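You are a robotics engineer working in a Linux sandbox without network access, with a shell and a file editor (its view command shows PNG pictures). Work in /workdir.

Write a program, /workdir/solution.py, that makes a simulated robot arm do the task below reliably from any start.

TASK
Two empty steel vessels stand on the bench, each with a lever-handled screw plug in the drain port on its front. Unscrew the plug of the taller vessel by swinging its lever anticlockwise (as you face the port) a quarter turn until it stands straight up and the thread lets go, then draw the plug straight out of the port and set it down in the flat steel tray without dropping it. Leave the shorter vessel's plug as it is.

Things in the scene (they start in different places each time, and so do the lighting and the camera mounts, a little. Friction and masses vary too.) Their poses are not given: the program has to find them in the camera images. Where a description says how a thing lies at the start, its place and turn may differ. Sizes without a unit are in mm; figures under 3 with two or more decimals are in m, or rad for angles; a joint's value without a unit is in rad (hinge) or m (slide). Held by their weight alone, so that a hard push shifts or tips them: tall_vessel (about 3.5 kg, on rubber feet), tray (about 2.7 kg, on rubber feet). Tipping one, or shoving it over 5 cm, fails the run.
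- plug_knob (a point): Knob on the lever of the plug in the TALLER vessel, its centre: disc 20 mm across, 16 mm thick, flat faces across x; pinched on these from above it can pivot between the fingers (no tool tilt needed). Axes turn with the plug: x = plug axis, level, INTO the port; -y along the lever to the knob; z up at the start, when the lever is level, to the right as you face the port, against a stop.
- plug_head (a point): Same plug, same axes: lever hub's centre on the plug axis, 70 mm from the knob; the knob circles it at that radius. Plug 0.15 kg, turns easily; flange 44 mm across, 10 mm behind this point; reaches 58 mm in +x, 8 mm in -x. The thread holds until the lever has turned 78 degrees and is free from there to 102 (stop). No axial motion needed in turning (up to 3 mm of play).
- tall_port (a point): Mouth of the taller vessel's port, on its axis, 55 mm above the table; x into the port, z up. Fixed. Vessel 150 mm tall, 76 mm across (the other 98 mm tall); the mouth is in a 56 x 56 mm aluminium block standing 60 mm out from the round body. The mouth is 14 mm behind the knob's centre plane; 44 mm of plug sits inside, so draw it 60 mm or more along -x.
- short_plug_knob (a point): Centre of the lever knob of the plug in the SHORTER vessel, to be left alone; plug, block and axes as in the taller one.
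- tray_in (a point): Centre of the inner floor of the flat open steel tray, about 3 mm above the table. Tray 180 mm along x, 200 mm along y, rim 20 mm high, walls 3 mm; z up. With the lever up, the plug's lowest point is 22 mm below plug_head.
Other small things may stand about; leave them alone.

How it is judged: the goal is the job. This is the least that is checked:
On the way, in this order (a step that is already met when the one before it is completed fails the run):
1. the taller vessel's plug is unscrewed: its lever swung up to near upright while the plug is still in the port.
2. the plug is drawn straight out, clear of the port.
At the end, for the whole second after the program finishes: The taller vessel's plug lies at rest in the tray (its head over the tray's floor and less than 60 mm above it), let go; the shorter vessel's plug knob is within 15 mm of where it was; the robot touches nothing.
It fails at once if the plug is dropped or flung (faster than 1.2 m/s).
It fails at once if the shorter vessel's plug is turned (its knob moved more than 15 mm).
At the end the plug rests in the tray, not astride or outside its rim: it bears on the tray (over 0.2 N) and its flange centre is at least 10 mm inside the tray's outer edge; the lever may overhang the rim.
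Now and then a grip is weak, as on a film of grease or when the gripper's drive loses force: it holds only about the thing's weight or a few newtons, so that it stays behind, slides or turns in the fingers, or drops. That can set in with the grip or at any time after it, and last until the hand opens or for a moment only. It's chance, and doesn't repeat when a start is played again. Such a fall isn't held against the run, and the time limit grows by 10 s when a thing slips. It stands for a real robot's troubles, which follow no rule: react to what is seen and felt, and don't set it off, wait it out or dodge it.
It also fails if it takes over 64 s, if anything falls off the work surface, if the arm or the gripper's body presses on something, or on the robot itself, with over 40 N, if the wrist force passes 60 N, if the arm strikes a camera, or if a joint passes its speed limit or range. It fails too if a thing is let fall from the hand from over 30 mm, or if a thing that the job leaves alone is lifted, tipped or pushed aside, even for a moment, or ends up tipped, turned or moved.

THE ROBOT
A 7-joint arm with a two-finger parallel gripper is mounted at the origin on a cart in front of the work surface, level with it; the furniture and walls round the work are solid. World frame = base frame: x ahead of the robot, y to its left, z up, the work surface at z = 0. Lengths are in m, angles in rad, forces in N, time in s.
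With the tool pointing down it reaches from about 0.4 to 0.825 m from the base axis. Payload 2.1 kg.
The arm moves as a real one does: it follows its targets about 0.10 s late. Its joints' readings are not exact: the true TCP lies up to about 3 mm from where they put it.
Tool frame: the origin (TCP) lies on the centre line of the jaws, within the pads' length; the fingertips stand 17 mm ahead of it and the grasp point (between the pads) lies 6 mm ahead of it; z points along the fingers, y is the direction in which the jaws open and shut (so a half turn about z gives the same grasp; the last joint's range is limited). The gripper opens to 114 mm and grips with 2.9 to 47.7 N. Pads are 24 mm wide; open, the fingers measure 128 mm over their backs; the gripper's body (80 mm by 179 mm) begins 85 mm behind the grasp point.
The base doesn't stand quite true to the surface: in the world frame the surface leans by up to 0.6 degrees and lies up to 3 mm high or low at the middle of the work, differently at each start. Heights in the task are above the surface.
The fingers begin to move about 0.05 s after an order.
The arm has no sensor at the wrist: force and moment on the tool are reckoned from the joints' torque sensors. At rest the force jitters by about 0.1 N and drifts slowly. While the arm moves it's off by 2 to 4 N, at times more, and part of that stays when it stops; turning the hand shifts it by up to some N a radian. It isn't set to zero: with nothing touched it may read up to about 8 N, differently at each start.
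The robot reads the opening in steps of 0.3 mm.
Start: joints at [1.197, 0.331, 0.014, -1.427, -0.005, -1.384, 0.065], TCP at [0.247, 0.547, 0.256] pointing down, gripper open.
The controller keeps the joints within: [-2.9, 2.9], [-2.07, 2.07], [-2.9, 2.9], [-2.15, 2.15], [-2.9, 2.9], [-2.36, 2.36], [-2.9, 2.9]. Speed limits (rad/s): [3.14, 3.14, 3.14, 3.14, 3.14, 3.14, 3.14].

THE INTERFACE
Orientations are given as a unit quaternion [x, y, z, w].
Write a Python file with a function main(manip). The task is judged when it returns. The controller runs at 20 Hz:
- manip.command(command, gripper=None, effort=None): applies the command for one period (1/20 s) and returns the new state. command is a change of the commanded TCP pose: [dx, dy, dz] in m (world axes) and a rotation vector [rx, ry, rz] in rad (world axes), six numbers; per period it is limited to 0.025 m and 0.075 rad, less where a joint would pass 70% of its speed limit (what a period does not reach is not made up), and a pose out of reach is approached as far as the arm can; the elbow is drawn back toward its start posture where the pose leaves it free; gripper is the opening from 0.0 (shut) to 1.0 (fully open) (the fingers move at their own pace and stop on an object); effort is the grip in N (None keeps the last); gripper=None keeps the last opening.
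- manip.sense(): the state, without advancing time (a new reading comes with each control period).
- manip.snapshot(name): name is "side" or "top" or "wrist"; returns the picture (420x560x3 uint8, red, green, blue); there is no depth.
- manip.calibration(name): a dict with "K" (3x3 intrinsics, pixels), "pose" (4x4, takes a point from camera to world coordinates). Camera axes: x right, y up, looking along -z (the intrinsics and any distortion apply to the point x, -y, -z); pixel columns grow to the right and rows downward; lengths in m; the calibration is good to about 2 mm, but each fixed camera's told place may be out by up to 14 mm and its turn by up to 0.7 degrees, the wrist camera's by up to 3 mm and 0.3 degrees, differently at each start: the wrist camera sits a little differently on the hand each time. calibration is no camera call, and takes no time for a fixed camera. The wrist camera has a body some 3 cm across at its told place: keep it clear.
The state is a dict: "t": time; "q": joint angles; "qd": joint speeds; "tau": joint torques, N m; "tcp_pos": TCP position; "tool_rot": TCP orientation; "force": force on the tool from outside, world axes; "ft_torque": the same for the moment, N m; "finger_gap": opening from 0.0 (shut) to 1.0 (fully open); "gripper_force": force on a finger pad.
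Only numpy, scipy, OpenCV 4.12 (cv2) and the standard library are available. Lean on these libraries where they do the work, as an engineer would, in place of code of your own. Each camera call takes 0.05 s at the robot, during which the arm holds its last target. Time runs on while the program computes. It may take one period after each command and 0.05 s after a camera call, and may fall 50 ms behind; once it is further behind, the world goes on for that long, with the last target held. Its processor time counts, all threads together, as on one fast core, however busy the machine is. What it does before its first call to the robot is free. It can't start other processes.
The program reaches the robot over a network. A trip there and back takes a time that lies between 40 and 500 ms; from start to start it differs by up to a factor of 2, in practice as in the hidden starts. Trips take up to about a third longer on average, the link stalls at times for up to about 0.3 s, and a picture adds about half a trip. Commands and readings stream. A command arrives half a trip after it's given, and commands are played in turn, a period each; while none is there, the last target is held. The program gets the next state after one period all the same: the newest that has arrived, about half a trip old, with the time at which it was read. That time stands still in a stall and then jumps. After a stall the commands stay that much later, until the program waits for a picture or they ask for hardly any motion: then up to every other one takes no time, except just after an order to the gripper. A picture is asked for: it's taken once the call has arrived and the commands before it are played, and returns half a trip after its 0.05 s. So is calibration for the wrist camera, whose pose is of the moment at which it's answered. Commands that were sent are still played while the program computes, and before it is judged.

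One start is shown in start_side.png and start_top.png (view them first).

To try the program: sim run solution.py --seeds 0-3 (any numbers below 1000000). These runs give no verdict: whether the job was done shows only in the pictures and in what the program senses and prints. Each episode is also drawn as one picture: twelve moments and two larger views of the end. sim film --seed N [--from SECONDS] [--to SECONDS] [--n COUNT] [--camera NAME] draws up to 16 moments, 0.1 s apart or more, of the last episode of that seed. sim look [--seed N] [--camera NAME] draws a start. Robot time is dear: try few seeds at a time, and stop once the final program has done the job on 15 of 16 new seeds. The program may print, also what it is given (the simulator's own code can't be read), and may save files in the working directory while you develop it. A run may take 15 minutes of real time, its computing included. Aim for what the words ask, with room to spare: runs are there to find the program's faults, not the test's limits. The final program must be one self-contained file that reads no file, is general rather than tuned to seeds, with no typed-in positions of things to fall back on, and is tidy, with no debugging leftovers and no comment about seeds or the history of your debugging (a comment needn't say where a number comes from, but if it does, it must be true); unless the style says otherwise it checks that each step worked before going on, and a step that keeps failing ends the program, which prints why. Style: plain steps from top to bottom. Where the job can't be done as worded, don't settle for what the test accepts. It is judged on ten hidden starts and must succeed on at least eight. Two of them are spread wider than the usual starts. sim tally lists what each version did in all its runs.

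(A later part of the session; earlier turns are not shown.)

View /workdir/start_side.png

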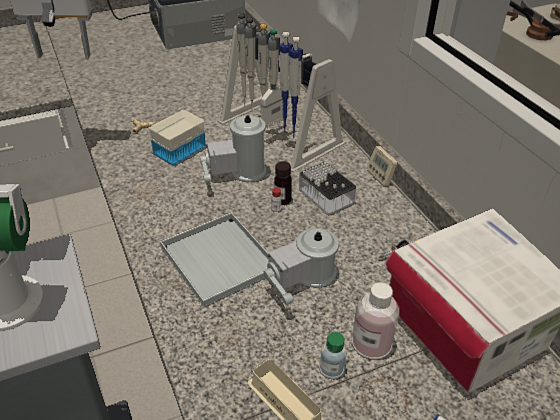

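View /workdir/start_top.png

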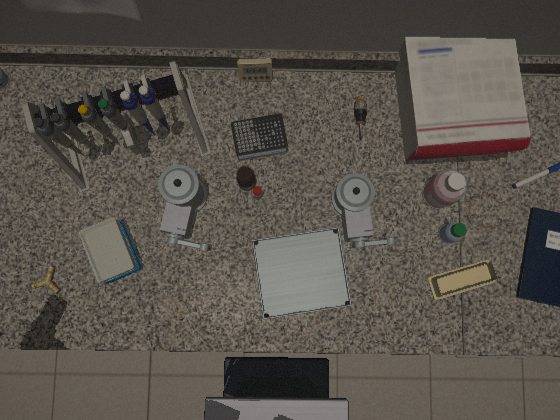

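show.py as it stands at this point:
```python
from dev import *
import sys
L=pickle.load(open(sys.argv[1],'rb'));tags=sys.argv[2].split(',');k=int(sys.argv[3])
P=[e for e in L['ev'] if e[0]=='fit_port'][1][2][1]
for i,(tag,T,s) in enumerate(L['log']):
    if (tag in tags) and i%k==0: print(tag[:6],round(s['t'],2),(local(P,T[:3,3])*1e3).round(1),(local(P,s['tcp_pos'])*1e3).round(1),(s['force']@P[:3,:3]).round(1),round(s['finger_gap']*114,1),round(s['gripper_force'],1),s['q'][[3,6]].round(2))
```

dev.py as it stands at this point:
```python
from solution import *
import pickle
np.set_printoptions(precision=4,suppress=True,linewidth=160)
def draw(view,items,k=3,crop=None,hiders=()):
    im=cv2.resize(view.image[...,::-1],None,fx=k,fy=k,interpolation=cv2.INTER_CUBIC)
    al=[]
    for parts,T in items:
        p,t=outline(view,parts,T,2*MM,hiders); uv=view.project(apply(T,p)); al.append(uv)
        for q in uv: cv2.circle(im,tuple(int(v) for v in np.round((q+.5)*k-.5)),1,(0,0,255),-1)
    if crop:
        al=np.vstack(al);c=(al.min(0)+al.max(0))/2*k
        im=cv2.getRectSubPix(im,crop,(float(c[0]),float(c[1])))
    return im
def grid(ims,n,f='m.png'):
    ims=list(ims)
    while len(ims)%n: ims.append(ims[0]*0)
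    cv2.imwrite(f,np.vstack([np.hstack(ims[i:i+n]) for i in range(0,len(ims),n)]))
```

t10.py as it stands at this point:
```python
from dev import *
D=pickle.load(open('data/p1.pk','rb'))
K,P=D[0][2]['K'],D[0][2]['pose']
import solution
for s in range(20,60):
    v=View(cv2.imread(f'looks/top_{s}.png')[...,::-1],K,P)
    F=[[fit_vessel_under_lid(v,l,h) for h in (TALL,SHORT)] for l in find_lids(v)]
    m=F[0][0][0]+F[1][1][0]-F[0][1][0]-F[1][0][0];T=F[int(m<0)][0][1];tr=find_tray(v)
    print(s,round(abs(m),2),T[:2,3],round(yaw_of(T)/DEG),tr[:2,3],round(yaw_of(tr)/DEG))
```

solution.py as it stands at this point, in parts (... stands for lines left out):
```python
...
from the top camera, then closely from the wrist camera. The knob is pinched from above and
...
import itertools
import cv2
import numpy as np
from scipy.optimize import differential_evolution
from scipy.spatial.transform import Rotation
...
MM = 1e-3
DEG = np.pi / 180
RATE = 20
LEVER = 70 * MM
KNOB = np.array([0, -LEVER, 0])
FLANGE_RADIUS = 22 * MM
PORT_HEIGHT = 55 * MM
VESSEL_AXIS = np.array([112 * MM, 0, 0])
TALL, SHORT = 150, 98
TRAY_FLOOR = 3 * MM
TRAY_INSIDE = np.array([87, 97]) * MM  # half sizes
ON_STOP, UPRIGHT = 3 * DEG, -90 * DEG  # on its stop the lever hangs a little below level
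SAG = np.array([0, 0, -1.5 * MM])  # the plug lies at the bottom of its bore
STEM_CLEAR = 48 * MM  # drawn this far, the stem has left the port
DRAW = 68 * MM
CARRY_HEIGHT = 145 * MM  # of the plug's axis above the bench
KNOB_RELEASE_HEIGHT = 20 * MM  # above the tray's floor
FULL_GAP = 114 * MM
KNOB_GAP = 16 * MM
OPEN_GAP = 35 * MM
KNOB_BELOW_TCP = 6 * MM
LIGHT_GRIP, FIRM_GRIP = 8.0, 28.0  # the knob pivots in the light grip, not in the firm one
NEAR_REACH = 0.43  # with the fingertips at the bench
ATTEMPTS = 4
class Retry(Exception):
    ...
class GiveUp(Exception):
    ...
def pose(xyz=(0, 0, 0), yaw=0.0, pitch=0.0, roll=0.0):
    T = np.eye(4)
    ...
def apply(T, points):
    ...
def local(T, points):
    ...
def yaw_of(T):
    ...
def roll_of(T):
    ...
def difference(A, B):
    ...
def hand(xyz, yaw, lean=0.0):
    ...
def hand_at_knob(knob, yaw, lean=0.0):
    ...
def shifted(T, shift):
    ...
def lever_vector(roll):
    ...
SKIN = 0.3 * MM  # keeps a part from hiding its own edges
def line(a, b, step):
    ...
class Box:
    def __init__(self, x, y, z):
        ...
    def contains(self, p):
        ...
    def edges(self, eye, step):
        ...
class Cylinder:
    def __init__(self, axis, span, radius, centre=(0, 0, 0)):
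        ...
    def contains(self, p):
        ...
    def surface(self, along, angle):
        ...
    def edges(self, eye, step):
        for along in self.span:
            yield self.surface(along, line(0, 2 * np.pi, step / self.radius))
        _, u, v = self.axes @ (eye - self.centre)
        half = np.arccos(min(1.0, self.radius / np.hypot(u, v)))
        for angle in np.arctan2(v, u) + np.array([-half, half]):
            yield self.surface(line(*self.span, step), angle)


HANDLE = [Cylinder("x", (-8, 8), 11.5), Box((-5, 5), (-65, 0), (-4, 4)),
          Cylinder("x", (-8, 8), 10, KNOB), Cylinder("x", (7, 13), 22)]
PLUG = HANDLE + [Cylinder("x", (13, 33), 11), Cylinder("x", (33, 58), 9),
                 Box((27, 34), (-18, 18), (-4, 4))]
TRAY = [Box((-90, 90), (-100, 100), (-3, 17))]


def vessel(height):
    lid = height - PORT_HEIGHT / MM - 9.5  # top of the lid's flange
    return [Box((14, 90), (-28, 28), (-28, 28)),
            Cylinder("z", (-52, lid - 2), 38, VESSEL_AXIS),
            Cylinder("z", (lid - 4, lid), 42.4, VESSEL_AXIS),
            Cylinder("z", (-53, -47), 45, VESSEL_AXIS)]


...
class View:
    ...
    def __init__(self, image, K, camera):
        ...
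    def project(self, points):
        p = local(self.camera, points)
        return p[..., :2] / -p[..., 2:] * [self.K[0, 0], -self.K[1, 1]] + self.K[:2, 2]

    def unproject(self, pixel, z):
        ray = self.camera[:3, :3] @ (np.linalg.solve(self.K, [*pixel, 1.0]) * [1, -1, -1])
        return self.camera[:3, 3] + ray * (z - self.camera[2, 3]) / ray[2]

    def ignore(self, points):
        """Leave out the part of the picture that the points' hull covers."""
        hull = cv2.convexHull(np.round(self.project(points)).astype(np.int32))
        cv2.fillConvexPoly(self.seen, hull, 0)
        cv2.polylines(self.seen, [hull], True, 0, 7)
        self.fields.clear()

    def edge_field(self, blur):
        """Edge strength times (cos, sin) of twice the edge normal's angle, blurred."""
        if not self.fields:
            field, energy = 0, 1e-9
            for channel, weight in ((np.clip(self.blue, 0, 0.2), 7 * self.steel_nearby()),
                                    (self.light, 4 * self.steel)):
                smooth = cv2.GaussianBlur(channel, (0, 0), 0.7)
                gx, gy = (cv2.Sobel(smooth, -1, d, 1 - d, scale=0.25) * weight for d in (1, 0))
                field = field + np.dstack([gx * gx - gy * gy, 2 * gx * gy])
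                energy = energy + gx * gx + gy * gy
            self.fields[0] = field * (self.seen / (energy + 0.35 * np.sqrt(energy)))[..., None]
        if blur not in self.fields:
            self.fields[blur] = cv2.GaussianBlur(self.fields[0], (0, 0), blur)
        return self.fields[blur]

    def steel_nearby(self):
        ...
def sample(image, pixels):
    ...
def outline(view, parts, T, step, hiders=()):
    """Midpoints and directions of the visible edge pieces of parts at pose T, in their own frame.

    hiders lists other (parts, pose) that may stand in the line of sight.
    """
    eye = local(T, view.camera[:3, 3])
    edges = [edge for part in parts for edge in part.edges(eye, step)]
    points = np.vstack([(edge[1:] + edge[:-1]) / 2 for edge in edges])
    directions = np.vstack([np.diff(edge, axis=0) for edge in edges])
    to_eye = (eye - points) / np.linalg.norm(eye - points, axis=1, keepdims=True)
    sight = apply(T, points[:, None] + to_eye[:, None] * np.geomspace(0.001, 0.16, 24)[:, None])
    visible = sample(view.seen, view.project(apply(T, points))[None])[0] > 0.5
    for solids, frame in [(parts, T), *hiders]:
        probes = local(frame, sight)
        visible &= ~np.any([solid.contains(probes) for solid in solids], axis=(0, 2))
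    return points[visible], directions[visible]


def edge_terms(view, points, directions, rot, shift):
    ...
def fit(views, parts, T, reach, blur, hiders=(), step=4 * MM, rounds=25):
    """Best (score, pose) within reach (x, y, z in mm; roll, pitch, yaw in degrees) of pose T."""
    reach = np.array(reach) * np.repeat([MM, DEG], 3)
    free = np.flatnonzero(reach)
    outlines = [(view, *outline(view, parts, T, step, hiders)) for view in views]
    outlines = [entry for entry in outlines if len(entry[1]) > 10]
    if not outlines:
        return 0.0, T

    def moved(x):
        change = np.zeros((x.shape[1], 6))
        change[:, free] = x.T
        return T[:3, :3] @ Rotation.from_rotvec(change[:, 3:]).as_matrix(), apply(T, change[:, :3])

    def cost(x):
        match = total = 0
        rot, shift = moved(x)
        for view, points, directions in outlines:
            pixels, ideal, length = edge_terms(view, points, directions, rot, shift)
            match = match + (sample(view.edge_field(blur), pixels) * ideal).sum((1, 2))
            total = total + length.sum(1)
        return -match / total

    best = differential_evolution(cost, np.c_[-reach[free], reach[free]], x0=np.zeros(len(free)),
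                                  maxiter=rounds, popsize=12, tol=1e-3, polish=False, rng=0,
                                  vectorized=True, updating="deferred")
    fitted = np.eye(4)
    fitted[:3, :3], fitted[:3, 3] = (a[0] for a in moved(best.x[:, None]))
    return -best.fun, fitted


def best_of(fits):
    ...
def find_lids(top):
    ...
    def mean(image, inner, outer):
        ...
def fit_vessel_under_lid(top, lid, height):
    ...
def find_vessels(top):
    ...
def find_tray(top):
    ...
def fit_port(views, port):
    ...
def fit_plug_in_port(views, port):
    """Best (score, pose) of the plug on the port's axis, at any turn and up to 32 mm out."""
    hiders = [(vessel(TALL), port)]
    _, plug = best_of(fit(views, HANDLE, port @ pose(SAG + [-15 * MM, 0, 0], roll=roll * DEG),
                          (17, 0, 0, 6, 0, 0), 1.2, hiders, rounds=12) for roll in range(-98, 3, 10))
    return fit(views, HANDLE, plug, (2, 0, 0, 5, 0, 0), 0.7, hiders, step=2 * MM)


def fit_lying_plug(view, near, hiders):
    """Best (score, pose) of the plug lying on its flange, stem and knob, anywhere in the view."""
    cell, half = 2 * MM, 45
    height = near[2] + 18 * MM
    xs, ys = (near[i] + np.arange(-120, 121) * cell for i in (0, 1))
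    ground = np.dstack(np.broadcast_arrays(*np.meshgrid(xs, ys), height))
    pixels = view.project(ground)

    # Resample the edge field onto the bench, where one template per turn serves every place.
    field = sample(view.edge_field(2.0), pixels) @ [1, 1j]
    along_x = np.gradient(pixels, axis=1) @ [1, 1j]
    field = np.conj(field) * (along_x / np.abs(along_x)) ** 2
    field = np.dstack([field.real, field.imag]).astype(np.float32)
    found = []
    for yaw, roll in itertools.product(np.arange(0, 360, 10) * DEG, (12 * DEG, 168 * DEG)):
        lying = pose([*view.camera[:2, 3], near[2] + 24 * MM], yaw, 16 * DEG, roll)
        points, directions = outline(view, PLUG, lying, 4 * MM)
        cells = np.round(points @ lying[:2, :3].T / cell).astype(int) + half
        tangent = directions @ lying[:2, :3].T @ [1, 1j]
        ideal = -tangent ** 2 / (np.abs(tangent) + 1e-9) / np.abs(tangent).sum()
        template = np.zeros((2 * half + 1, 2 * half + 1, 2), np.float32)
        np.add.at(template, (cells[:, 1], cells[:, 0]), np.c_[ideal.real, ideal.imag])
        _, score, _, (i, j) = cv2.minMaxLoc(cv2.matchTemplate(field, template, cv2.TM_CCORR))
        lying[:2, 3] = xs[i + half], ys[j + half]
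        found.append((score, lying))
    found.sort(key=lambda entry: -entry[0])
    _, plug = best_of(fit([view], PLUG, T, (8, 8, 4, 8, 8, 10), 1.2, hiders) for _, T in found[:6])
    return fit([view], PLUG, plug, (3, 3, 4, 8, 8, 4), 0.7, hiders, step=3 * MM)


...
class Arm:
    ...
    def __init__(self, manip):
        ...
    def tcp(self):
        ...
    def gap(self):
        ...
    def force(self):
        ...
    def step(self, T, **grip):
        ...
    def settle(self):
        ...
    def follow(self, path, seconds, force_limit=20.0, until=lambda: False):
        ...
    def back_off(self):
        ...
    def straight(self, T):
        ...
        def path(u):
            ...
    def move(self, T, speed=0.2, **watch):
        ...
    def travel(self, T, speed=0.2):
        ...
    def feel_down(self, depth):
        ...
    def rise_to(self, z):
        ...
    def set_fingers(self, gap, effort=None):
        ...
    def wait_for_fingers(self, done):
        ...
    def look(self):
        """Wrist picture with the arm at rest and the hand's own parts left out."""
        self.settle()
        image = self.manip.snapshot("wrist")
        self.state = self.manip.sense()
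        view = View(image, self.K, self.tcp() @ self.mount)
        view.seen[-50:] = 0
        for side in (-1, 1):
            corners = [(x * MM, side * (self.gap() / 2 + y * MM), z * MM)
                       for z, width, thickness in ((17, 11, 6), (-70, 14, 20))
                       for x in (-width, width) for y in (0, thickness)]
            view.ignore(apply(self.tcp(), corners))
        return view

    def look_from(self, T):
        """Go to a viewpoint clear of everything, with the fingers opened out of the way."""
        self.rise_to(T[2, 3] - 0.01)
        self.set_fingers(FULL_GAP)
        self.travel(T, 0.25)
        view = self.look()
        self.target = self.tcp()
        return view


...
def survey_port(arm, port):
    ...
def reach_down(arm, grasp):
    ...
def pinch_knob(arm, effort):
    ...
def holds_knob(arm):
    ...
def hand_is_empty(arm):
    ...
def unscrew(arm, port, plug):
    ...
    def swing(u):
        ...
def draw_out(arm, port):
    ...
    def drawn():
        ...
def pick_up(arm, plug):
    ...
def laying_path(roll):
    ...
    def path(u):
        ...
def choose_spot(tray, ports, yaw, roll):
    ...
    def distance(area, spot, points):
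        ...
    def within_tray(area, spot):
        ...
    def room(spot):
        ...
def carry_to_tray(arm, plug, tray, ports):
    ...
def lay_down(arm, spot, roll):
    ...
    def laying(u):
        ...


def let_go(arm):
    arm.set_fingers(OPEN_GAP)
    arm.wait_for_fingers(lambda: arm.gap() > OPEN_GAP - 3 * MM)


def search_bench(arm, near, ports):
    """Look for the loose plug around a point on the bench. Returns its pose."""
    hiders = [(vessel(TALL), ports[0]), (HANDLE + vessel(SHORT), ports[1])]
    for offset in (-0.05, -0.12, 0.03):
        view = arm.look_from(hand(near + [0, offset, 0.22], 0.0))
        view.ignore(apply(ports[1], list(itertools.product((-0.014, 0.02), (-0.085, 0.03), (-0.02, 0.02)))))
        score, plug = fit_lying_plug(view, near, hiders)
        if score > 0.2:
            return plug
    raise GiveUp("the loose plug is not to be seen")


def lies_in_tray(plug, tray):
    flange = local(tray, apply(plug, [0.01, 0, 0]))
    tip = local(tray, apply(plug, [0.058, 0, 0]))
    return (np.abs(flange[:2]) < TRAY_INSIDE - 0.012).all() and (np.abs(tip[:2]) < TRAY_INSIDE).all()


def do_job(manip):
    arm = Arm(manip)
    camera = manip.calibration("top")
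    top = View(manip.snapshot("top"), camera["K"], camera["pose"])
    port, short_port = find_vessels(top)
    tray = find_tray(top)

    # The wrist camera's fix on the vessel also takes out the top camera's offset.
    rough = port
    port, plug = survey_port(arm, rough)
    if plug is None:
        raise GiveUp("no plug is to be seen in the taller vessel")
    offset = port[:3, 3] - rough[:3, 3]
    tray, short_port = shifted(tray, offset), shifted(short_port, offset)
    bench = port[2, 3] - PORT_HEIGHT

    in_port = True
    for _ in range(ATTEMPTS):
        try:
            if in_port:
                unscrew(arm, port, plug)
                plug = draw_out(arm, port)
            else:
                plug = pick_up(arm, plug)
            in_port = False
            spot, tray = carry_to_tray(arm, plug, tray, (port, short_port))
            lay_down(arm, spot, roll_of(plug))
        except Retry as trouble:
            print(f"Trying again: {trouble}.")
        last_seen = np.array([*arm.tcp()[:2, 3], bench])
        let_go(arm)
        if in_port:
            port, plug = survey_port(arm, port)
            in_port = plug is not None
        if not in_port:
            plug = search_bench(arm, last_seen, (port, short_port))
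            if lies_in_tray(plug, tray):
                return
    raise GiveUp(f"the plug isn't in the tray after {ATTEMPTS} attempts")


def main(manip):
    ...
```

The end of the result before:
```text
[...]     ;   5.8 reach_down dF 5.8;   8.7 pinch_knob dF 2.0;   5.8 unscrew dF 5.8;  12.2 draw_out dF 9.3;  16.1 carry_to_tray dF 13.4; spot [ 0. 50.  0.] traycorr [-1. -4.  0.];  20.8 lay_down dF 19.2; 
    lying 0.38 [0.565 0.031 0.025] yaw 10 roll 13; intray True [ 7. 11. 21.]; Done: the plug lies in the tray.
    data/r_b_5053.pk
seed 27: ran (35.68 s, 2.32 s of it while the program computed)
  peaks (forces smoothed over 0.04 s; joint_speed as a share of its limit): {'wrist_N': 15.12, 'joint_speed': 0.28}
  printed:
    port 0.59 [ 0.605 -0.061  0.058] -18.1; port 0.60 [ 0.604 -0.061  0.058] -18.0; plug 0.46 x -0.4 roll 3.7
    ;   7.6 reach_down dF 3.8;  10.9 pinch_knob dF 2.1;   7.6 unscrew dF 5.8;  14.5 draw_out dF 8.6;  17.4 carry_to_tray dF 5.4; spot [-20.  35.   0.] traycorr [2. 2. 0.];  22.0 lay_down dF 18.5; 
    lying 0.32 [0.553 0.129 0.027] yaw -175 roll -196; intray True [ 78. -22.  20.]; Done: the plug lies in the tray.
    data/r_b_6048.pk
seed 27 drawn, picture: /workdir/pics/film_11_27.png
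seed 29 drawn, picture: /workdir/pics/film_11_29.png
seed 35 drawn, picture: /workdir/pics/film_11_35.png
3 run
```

```bash
cd /workdir; python3 show.py data/r_b_5053.pk draw_out,carry_to_tray 4 | head -32;python3 show.py data/r_b_6048.pk draw_out,lay_down 4; cat > pics.py <<'E'
from dev import *
import sys
def views(L):
    out=[]
    for n,im,K,m,s in L['pics']:
        T=pose(s['tcp_pos']);T[:3,:3]=Rotation.from_quat(s['tool_rot']).as_matrix();out.append(View(im,K,T@m))
    return out
if __name__=='__main__':
  ims=[]
  for f in sys.argv[1:]:
    L=pickle.load(open(f,'rb'));V=views(L)
    for n,t,r,i in L['ev']:
        if n=='fit_lying_plug': ims.append(cv2.resize(draw(V[i-1],[(PLUG,r[1])],2),None,fx=.6,fy=.6,interpolation=cv2.INTER_AREA))
        if n=='fit_plug_in_port' and t>9: ims+= [cv2.resize(draw(V[j],[(HANDLE,r[1])],2),None,fx=.6,fy=.6,interpolation=cv2.INTER_AREA) for j in (i-2,i-1)]
  grid(ims,3)
E
python3 pics.py data/r_b_*
```

View /workdir/m.png

```text
draw_o 12.43 [-1.  -0.  74.5] [-0.3 -0.  74.9] [-2.2 -1.   2. ] 15.8 28.0 [-1.64 -0.59]
draw_o 12.63 [-3.1 -0.  74.5] [-0.4  0.  74.9] [-2.3 -1.1  1.9] 15.8 28.0 [-1.64 -0.59]
draw_o 12.83 [-7.2 -0.  74.5] [-0.8  0.  74.7] [-0.4 -0.9  3.8] 15.8 28.0 [-1.64 -0.58]
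draw_o 13.03 [-12.7  -0.   74.5] [-4.6 -0.5 74.5] [-1.2 -0.4  3.5] 15.8 28.0 [-1.65 -0.58]
draw_o 13.23 [-19.3  -0.   74.5] [-13.2  -0.3  74.5] [1.  0.4 0.6] 15.8 28.0 [-1.66 -0.57]
draw_o 13.43 [-26.6  -0.   74.5] [-25.1   0.1  72.9] [-1.9  0.  -1.9] 15.8 28.0 [-1.67 -0.56]
draw_o 13.62 [-34.3  -0.   74.5] [-30.9   0.7  73. ] [-1.4 -0.8 -2.4] 15.8 28.0 [-1.68 -0.55]
draw_o 13.83 [-42.   -0.   74.5] [-38.8   1.8  74.1] [-2.3 -0.5 -3.4] 15.8 28.0 [-1.69 -0.54]
draw_o 14.03 [-49.4  -0.   74.5] [-42.4  -0.3  74.6] [ 1.1 -0.1 -2.8] 15.8 28.0 [-1.7  -0.52]
draw_o 14.23 [-56.   -0.   74.5] [-46.1  -3.3  74.9] [ 3.4 -1.  -2.2] 15.8 28.0 [-1.71 -0.51]
draw_o 14.43 [-61.5  -0.   74.5] [-49.7  -5.1  75.1] [ 5.6 -3.4 -1.5] 15.8 28.1 [-1.72 -0.5 ]
draw_o 14.63 [-60.2  -1.9  74.7] [-54.1  -5.6  75.2] [ 3.5 -2.9 -1.2] 16.1 28.1 [-1.73 -0.49]
draw_o 14.83 [-51.3  -5.8  75.2] [-54.7  -6.8  75.1] [-0.5 -1.1 -2.8] 16.1 27.9 [-1.73 -0.49]
draw_o 15.03 [-51.3  -5.8  75.2] [-53.6  -6.4  75.3] [-2.3 -0.9 -2.3] 16.1 27.9 [-1.73 -0.5 ]
draw_o 15.23 [-51.3  -5.8  75.2] [-52.7  -5.6  75.3] [-2.1 -1.4 -1.8] 16.1 27.9 [-1.73 -0.5 ]
draw_o 15.43 [-54.2  -7.5  75.1] [-52.4  -5.3  75.2] [-2.1 -1.2 -1.3] 16.1 27.9 [-1.73 -0.5 ]
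draw_o 15.62 [-60.5 -10.9  74.8] [-52.9  -6.1  74.8] [-0.4 -2.2 -1.7] 16.1 27.9 [-1.73 -0.5 ]
draw_o 15.83 [-66.3 -14.   74.6] [-59.5 -12.9  74.7] [ 0.2 -1.  -2.8] 16.1 27.9 [-1.75 -0.5 ]
draw_o 16.03 [-68.  -15.   74.5] [-64.4 -16.6  74.8] [ 2.3 -2.3 -1.7] 16.1 27.9 [-1.77 -0.5 ]
carry_ 16.23 [-68.  -15.   75.6] [-65.4 -16.9  74.9] [ 3.4 -2.5 -1.5] 16.1 28.0 [-1.77 -0.5 ]
carry_ 16.43 [-68.  -15.   96.4] [-67.4 -18.6  77.1] [-0.  -1.6 -1.5] 16.1 27.9 [-1.77 -0.5 ]
carry_ 16.63 [-68.  -15.  130.6] [-69.3 -18.6 101.2] [-1.2 -1.9 -4.1] 16.1 27.9 [-1.74 -0.5 ]
carry_ 16.82 [-68.  -15.  160.3] [-75.8  -8.4 135.3] [-4.1  1.3 -4.4] 16.1 27.9 [-1.69 -0.5 ]
carry_ 17.03 [-68.  -15.2 169. ] [-74.8  -9.5 163.2] [-1.2  2.4 -2.7] 16.1 27.9 [-1.65 -0.51]
carry_ 17.22 [-67.8 -20.2 169. ] [-72.2 -12.8 168.6] [-1.6  1.1 -2.9] 16.1 27.9 [-1.64 -0.5 ]
carry_ 17.43 [-66.4 -30.8 169. ] [-68.1 -19.8 170.2] [-2.9  1.3 -2.4] 16.1 27.9 [-1.65 -0.53]
carry_ 17.63 [-62.  -45.8 169. ] [-65.8 -33.4 169.5] [-3.9  3.5 -3.6] 16.1 27.9 [-1.67 -0.58]
carry_ 17.83 [-52.7 -64.2 169. ] [-60.1 -49.5 169.5] [-3.5  2.7 -2.3] 16.1 27.9 [-1.7  -0.66]
carry_ 18.03 [-37.3 -84.8 169. ] [-50.1 -68.4 169.6] [-4.4  2.9 -1.8] 16.1 27.9 [-1.72 -0.76]
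carry_ 18.23 [ -15.3 -106.4  169. ] [-34.7 -89.6 169.7] [-5.8  2.8 -3.5] 16.1 27.9 [-1.73 -0.88]
carry_ 18.43 [  12.3 -127.9  169. ] [ -13.8 -109.9  169.8] [-6.4  2.8 -0.4] 16.1 27.9 [-1.73 -1.01]
carry_ 18.62 [  43.5 -148.   169. ] [  12.  -131.6  169.3] [-5.7  2.7 -2.6] 16.1 27.9 [-1.72 -1.14]
draw_o 14.57 [-0.4 -0.  74.5] [-1.   1.8 75.8] [-4.3 -2.5  2.7] 16.1 8.0 [-1.58 -1.29]
draw_o 14.78 [-1.   0.  74.5] [-1.1  1.8 75.7] [-5.5 -0.9  2.5] 15.8 28.0 [-1.58 -1.29]
draw_o 14.98 [-3.6 -0.  74.5] [-1.1  1.7 75.7] [-5.6 -1.   1.7] 15.8 28.0 [-1.58 -1.29]
draw_o 15.18 [-7.9  0.  74.5] [-1.2  1.7 75.6] [-5.4 -1.3  3.4] 15.8 28.0 [-1.58 -1.29]
draw_o 15.38 [-13.6  -0.   74.5] [-2.3  1.4 75.1] [ 0.1 -2.1 -0.5] 15.8 28.0 [-1.59 -1.28]
draw_o 15.58 [-20.2  -0.   74.5] [-9.4  1.1 75. ] [ 1.4 -1.3  0.7] 15.8 28.0 [-1.61 -1.29]
draw_o 15.76 [-27.5  -0.   74.5] [-17.1   1.1  75.1] [1.4 0.4 2. ] 15.8 28.0 [-1.63 -1.29]
draw_o 15.97 [-35.1   0.   74.5] [-29.    1.4  73.5] [-1.8 -1.9 -1.6] 15.8 28.0 [-1.65 -1.28]
draw_o 16.18 [-42.7  -0.   74.5] [-33.1   1.8  74.2] [ 0.8 -1.7 -2.4] 15.8 28.0 [-1.67 -1.28]
draw_o 16.36 [-49.9  -0.   74.5] [-41.    0.4  74.5] [-0.3 -1.7 -1.5] 15.8 28.0 [-1.69 -1.28]
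draw_o 16.58 [-56.3  -0.   74.5] [-49.    0.   74.6] [ 0.8  0.5 -1.2] 15.8 28.0 [-1.71 -1.28]
draw_o 16.77 [-61.7  -0.   74.5] [-55.2  -0.   74.6] [0.2 0.  0.3] 15.8 28.0 [-1.72 -1.27]
draw_o 16.98 [-65.6  -0.   74.5] [-61.    0.   74.6] [ 1.8  0.6 -0.6] 15.8 28.0 [-1.74 -1.27]
draw_o 17.18 [-67.7  -0.   74.5] [-65.1   0.   74.6] [0.6 1.2 1.7] 15.8 28.0 [-1.75 -1.27]
draw_o 17.37 [-68.   -0.   74.5] [-67.4   0.   74.6] [1.7 0.8 0.9] 15.8 28.0 [-1.75 -1.27]
lay_do 22.08 [-221.2  178.   169. ] [-221.2  178.1  169. ] [-1.5  0.4 -0.8] 15.8 28.0 [-1.77 -1.18]
lay_do 22.27 [-221.1  178.2  159.7] [-221.2  178.1  168.9] [-1.5  0.3 -0.8] 15.8 28.0 [-1.77 -1.18]
lay_do 22.48 [-220.7  178.8  136.8] [-220.1  179.2  161. ] [-1.4  0.6  1. ] 15.8 28.0 [-1.78 -1.18]
lay_do 22.68 [-220.3  179.4  108.2] [-219.9  179.7  136.8] [-1.9  0.6  1.2] 15.8 28.0 [-1.82 -1.18]
lay_do 22.85 [-219.8  180.    81.5] [-220.2  179.5  112.8] [-0.8  2.  -0.8] 15.8 28.0 [-1.85 -1.18]
lay_do 23.07 [-219.6  180.4   64.5] [-219.7  180.4   83.4] [-0.9  1.9  0.1] 15.8 28.0 [-1.89 -1.18]
lay_do 23.28 [-219.5  180.5   62. ] [-219.5  180.7   66.6] [-0.   2.1  0.2] 15.8 28.0 [-1.9  -1.18]
lay_do 23.48 [-219.5  180.5   62. ] [-219.4  180.6   62.1] [-1.7  4.4  1.1] 15.8 28.0 [-1.91 -1.18]
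lay_do 23.68 [-219.5  180.5   62. ] [-219.7  180.3   61.9] [-1.4  3.5 -0. ] 15.8 28.0 [-1.91 -1.18]
lay_do 23.87 [-219.5  180.5   62. ] [-220.   180.1   61.6] [-0.5  3.7 -0.6] 15.8 28.0 [-1.91 -1.19]
lay_do 24.07 [-219.5  180.5   62. ] [-220.3  179.8   61.3] [-1.8  3.  -0.2] 15.8 28.0 [-1.91 -1.19]
lay_do 24.28 [-219.5  180.5   62. ] [-220.1  180.    61.4] [-1.7  2.9 -0.1] 15.8 28.0 [-1.91 -1.19]
lay_do 24.46 [-219.5  180.5   60.8] [-219.7  180.4   61.8] [-0.9  2.6 -1.1] 15.8 28.0 [-1.91 -1.19]
lay_do 24.68 [-219.5  180.5   58.4] [-219.7  180.3   61.7] [-1.1  2.4 -0.9] 15.8 28.0 [-1.9  -1.19]
lay_do 24.88 [-219.5  180.5   56. ] [-218.9  181.1   60.1] [-1.2  1.3  0.7] 15.8 28.0 [-1.9  -1.19]
lay_do 25.07 [-219.5  180.5   53.6] [-218.1  181.9   58.1] [-0.9  3.9  1.7] 15.8 28.0 [-1.91 -1.19]
lay_do 25.27 [-219.5  180.5   51.2] [-219.1  181.    55. ] [-1.2  3.   1.1] 15.8 28.0 [-1.91 -1.19]
lay_do 25.48 [-219.5  180.5   48.8] [-219.4  180.7   52.1] [-0.9  2.3  1.6] 15.8 28.0 [-1.91 -1.19]
lay_do 25.68 [-219.5  180.5   46.4] [-219.5  180.6   49.6] [-0.3  1.1  1. ] 15.8 28.0 [-1.92 -1.19]
lay_do 25.88 [-219.5  180.5   44. ] [-219.5  180.5   47.3] [ 0.7 -0.1  0.3] 15.8 28.0 [-1.92 -1.19]
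lay_do 26.08 [-219.5  180.5   41.6] [-219.5  180.4   46.1] [-0.4 -0.3  7.2] 15.8 28.0 [-1.92 -1.19]
lay_do 26.28 [-219.5  180.5   46.2] [-219.4  180.5   45.9] [-3.2 -1.3 17.2] 15.8 28.0 [-1.92 -1.2 ]
lay_do 26.48 [-219.5  180.5   46.2] [-219.6  180.4   46. ] [-2.   0.1 11. ] 15.8 28.0 [-1.92 -1.2 ]
lay_do 26.67 [-218.7  178.3   46.2] [-219.9  180.1   45.9] [-0.5  1.6  6.3] 16.1 8.0 [-1.92 -1.2 ]
lay_do 26.88 [-216.3  172.4   45.9] [-219.7  179.7   45.9] [-1.7  1.2  6.9] 16.1 8.0 [-1.92 -1.21]
lay_do 27.07 [-212.7  163.3   44.8] [-218.5  177.    45.7] [-2.   3.8  7.2] 16.1 8.0 [-1.92 -1.21]
lay_do 27.27 [-208.2  152.    42.2] [-214.7  167.5   44.6] [-3.1  2.1  3.7] 16.1 8.0 [-1.93 -1.23]
lay_do 27.48 [-203.2  139.4   37.8] [-209.5  156.7   42.8] [-2.2  3.8  2.2] 16.1 8.0 [-1.94 -1.25]
lay_do 27.68 [-198.1  126.6   31.2] [-204.4  143.5   39.4] [0.3 5.4 1.7] 16.1 8.0 [-1.95 -1.28]
lay_do 27.88 [-193.3  114.6   22.7] [-199.3  130.6   34.8] [-0.9  4.6  2.8] 16.1 8.0 [-1.96 -1.31]
lay_do 28.08 [-189.1  104.3   12.9] [-194.   117.    26.5] [-0.7  2.   3.5] 16.1 8.0 [-1.97 -1.34]
lay_do 28.23 [-185.8   96.     2.5] [-190.9  108.1   18.9] [-1.1  1.3  3.1] 16.1 8.0 [-1.98 -1.36]
lay_do 28.39 [-183.5   90.    -7.3] [-188.2  101.5   10.5] [-2.2  2.2  3.4] 16.1 8.0 [-1.99 -1.38]
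lay_do 28.68 [-181.9   86.1  -15.7] [-184.7   92.8   -2.4] [-1.2  2.2  2.7] 16.1 8.0 [-2.   -1.41]
lay_do 28.88 [-181.    83.9  -22. ] [-183.    88.9  -10.5] [-2.   0.5  2.2] 16.1 8.0 [-2.01 -1.42]
lay_do 29.07 [-180.6   82.9  -25.4] [-181.7   85.5  -18. ] [-1.   1.5  2.2] 16.1 8.0 [-2.02 -1.43]
lay_do 29.27 [-180.6   82.8  -25.8] [-181.    83.7  -23.1] [-1.2  1.5  5.2] 16.1 8.0 [-2.02 -1.44]
lay_do 29.48 [-180.6   82.8  -25.8] [-180.6   82.9  -25.7] [-0.3  1.4  4.3] 16.1 8.0 [-2.02 -1.44]
```

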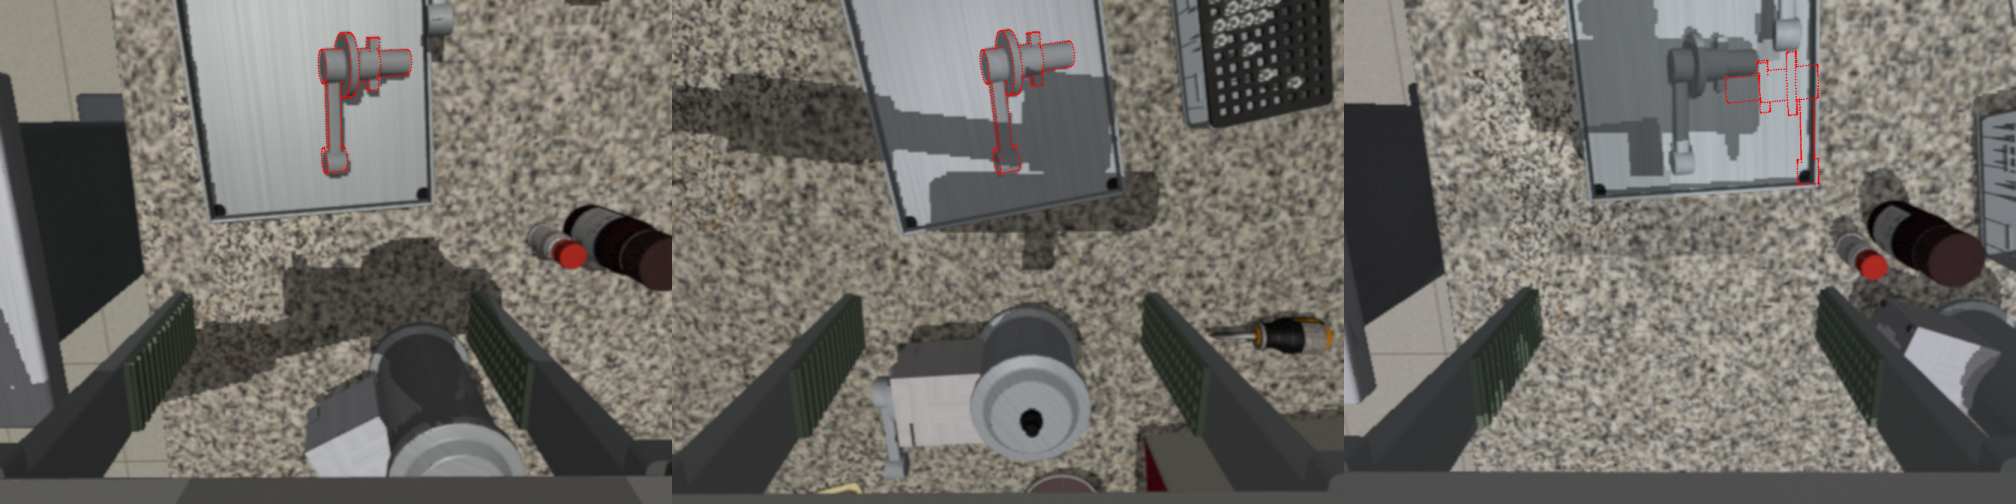

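```bash
cd /workdir; python3 - <<'E'
s=open('solution.py').read()
def rep(a,b):
    global s
    assert s.count(a)==1,a
    s=s.replace(a,b)
def between(a,b,new):
    global s
    i=s.index(a);j=s.index(b,i);s=s[:i]+new+s[j:]
rep('''    visible = sample(view.seen, view.project(apply(T, points))[None])[0] > 0.5
''','''    visible = np.ones(len(points), bool)
''')
rep('''    outlines = [entry for entry in outlines if len(entry[1]) > 10]
    if not outlines:
        return 0.0, T
''','')
rep('def fit_lying_plug(view, near, hiders)','def fit_lying_plug(view, near)')
rep('1.2, hiders) for _, T in found[:6])','1.2) for _, T in found[:8])')
rep('0.7, hiders, step=3 * MM)','0.7, step=3 * MM)')
rep('''TRAY = [Box((-90, 90), (-100, 100), (-3, 17))]
''','''TRAY = [Box((-90, 90), (-100, 100), (-3, 17))]
TRAY_WALLS = ([Box(x, (-100, 100), (-3, 17)) for x in ((-90, -87), (87, 90))]
              + [Box((-90, 90), y, (-3, 17)) for y in ((-100, -97), (97, 100))])
''')
between('    def ignore(self','    def edge_field','''    def ignore(self, parts, T):
        """Leave out the edges where parts at pose T cover the picture."""
        for part in parts:
            points = np.vstack(list(part.edges(local(T, self.camera[:3, 3]), 10 * MM)))
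            hull = cv2.convexHull(np.round(self.project(apply(T, points))).astype(np.int32))
            cv2.fillConvexPoly(self.seen, hull, 0)
            cv2.polylines(self.seen, [hull], True, 0, 7)
        self.fields.clear()

''')
between('        for side in (-1, 1):\n            corners','        return view\n\n    def look_from','''        for side in (-1, 1):
            view.ignore(FINGER, self.tcp() @ pose(yaw=np.pi * (side < 0)) @ pose([0, self.gap() / 2, 0]))
''')
rep('''

def vessel(height):''','''FINGER = [Box((-12, 12), (0, thickness), z) for thickness, z in ((8, (-12, 17)), (14, (-40, -12)), (20, (-70, -40)))]


def vessel(height):''')
between('def search_bench','def lies_in_tray','''def search_bench(arm, near, tray, ports):
    """Look for the loose plug around a point on the bench. Returns its pose."""
    for offset in (-0.025, -0.11, 0.05):
        view = arm.look_from(hand(near + [0, offset, 0.22], 0.0))
        view.ignore(TRAY_WALLS, tray)
        view.ignore(vessel(TALL), ports[0])
        view.ignore(vessel(SHORT) + [Box((-14, 20), (-86, 28), (-22, 22))], ports[1])
        score, plug = fit_lying_plug(view, near)
        if score > 0.22:
            return plug
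    raise GiveUp("the loose plug is not to be seen")


''')
rep('last_seen, (port','last_seen, tray, (port')
open('solution.py','w').write(s)
E
cat > t11.py <<'E'
from pics import *
import glob
ims=[]
for f in sorted(glob.glob('data/r_b_*')):
    L=pickle.load(open(f,'rb'));V=views(L)
    c=pickle.load(open('data/p1.pk','rb'))[0][2]
    P=[e for e in L['ev'] if e[0]=='fit_port'][1][2][1];tray=[e for e in L['ev'] if e[0]=='carry_to_tray'][0][2][1]
    top=View(L['pics'][0][1],c['K'],c['pose']);a,b=find_vessels(top);S=shifted(b,(P-a)[:3,3])
    for i in (1,2,-1):
        v=V[i];st=L['pics'][i][4];T=v.camera@np.linalg.inv(L['pics'][i][3]);v.seen[-50:]=0
        for side in(-1,1):v.ignore(FINGER,T@pose(yaw=np.pi*(side<0))@pose([0,.057,0]))
        v.ignore(TRAY_WALLS,tray);v.ignore(vessel(TALL)+([Box((-14, 20), (-86, 28), (-22, 22))] if i>0 else []),P);v.ignore(vessel(SHORT)+[Box((-14, 20), (-86, 28), (-22, 22))],S)
        s,T=fit_lying_plug(v,np.r_[T[:2,3],P[2,3]-.055]);print(f,i,s)
        v.image=(v.image*(v.seen[...,None]*.5+.5)).astype('u1');ims.append(draw(v,[(PLUG,T)],1))
grid(ims,3)
E
python3 t11.py
```

View /workdir/m.png

```text
data/r_b_3957.pk 1 0.19970636775738737
data/r_b_3957.pk 2 0.07822558363938116
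data/r_b_3957.pk -1 0.44491717475144016
data/r_b_5053.pk 1 0.1696711005534868
data/r_b_5053.pk 2 0.2060642725208729
data/r_b_5053.pk -1 0.3793956506420696
data/r_b_6048.pk 1 0.20558743965246437
data/r_b_6048.pk 2 0.05425760475434507
data/r_b_6048.pk -1 0.3933296984089149
```

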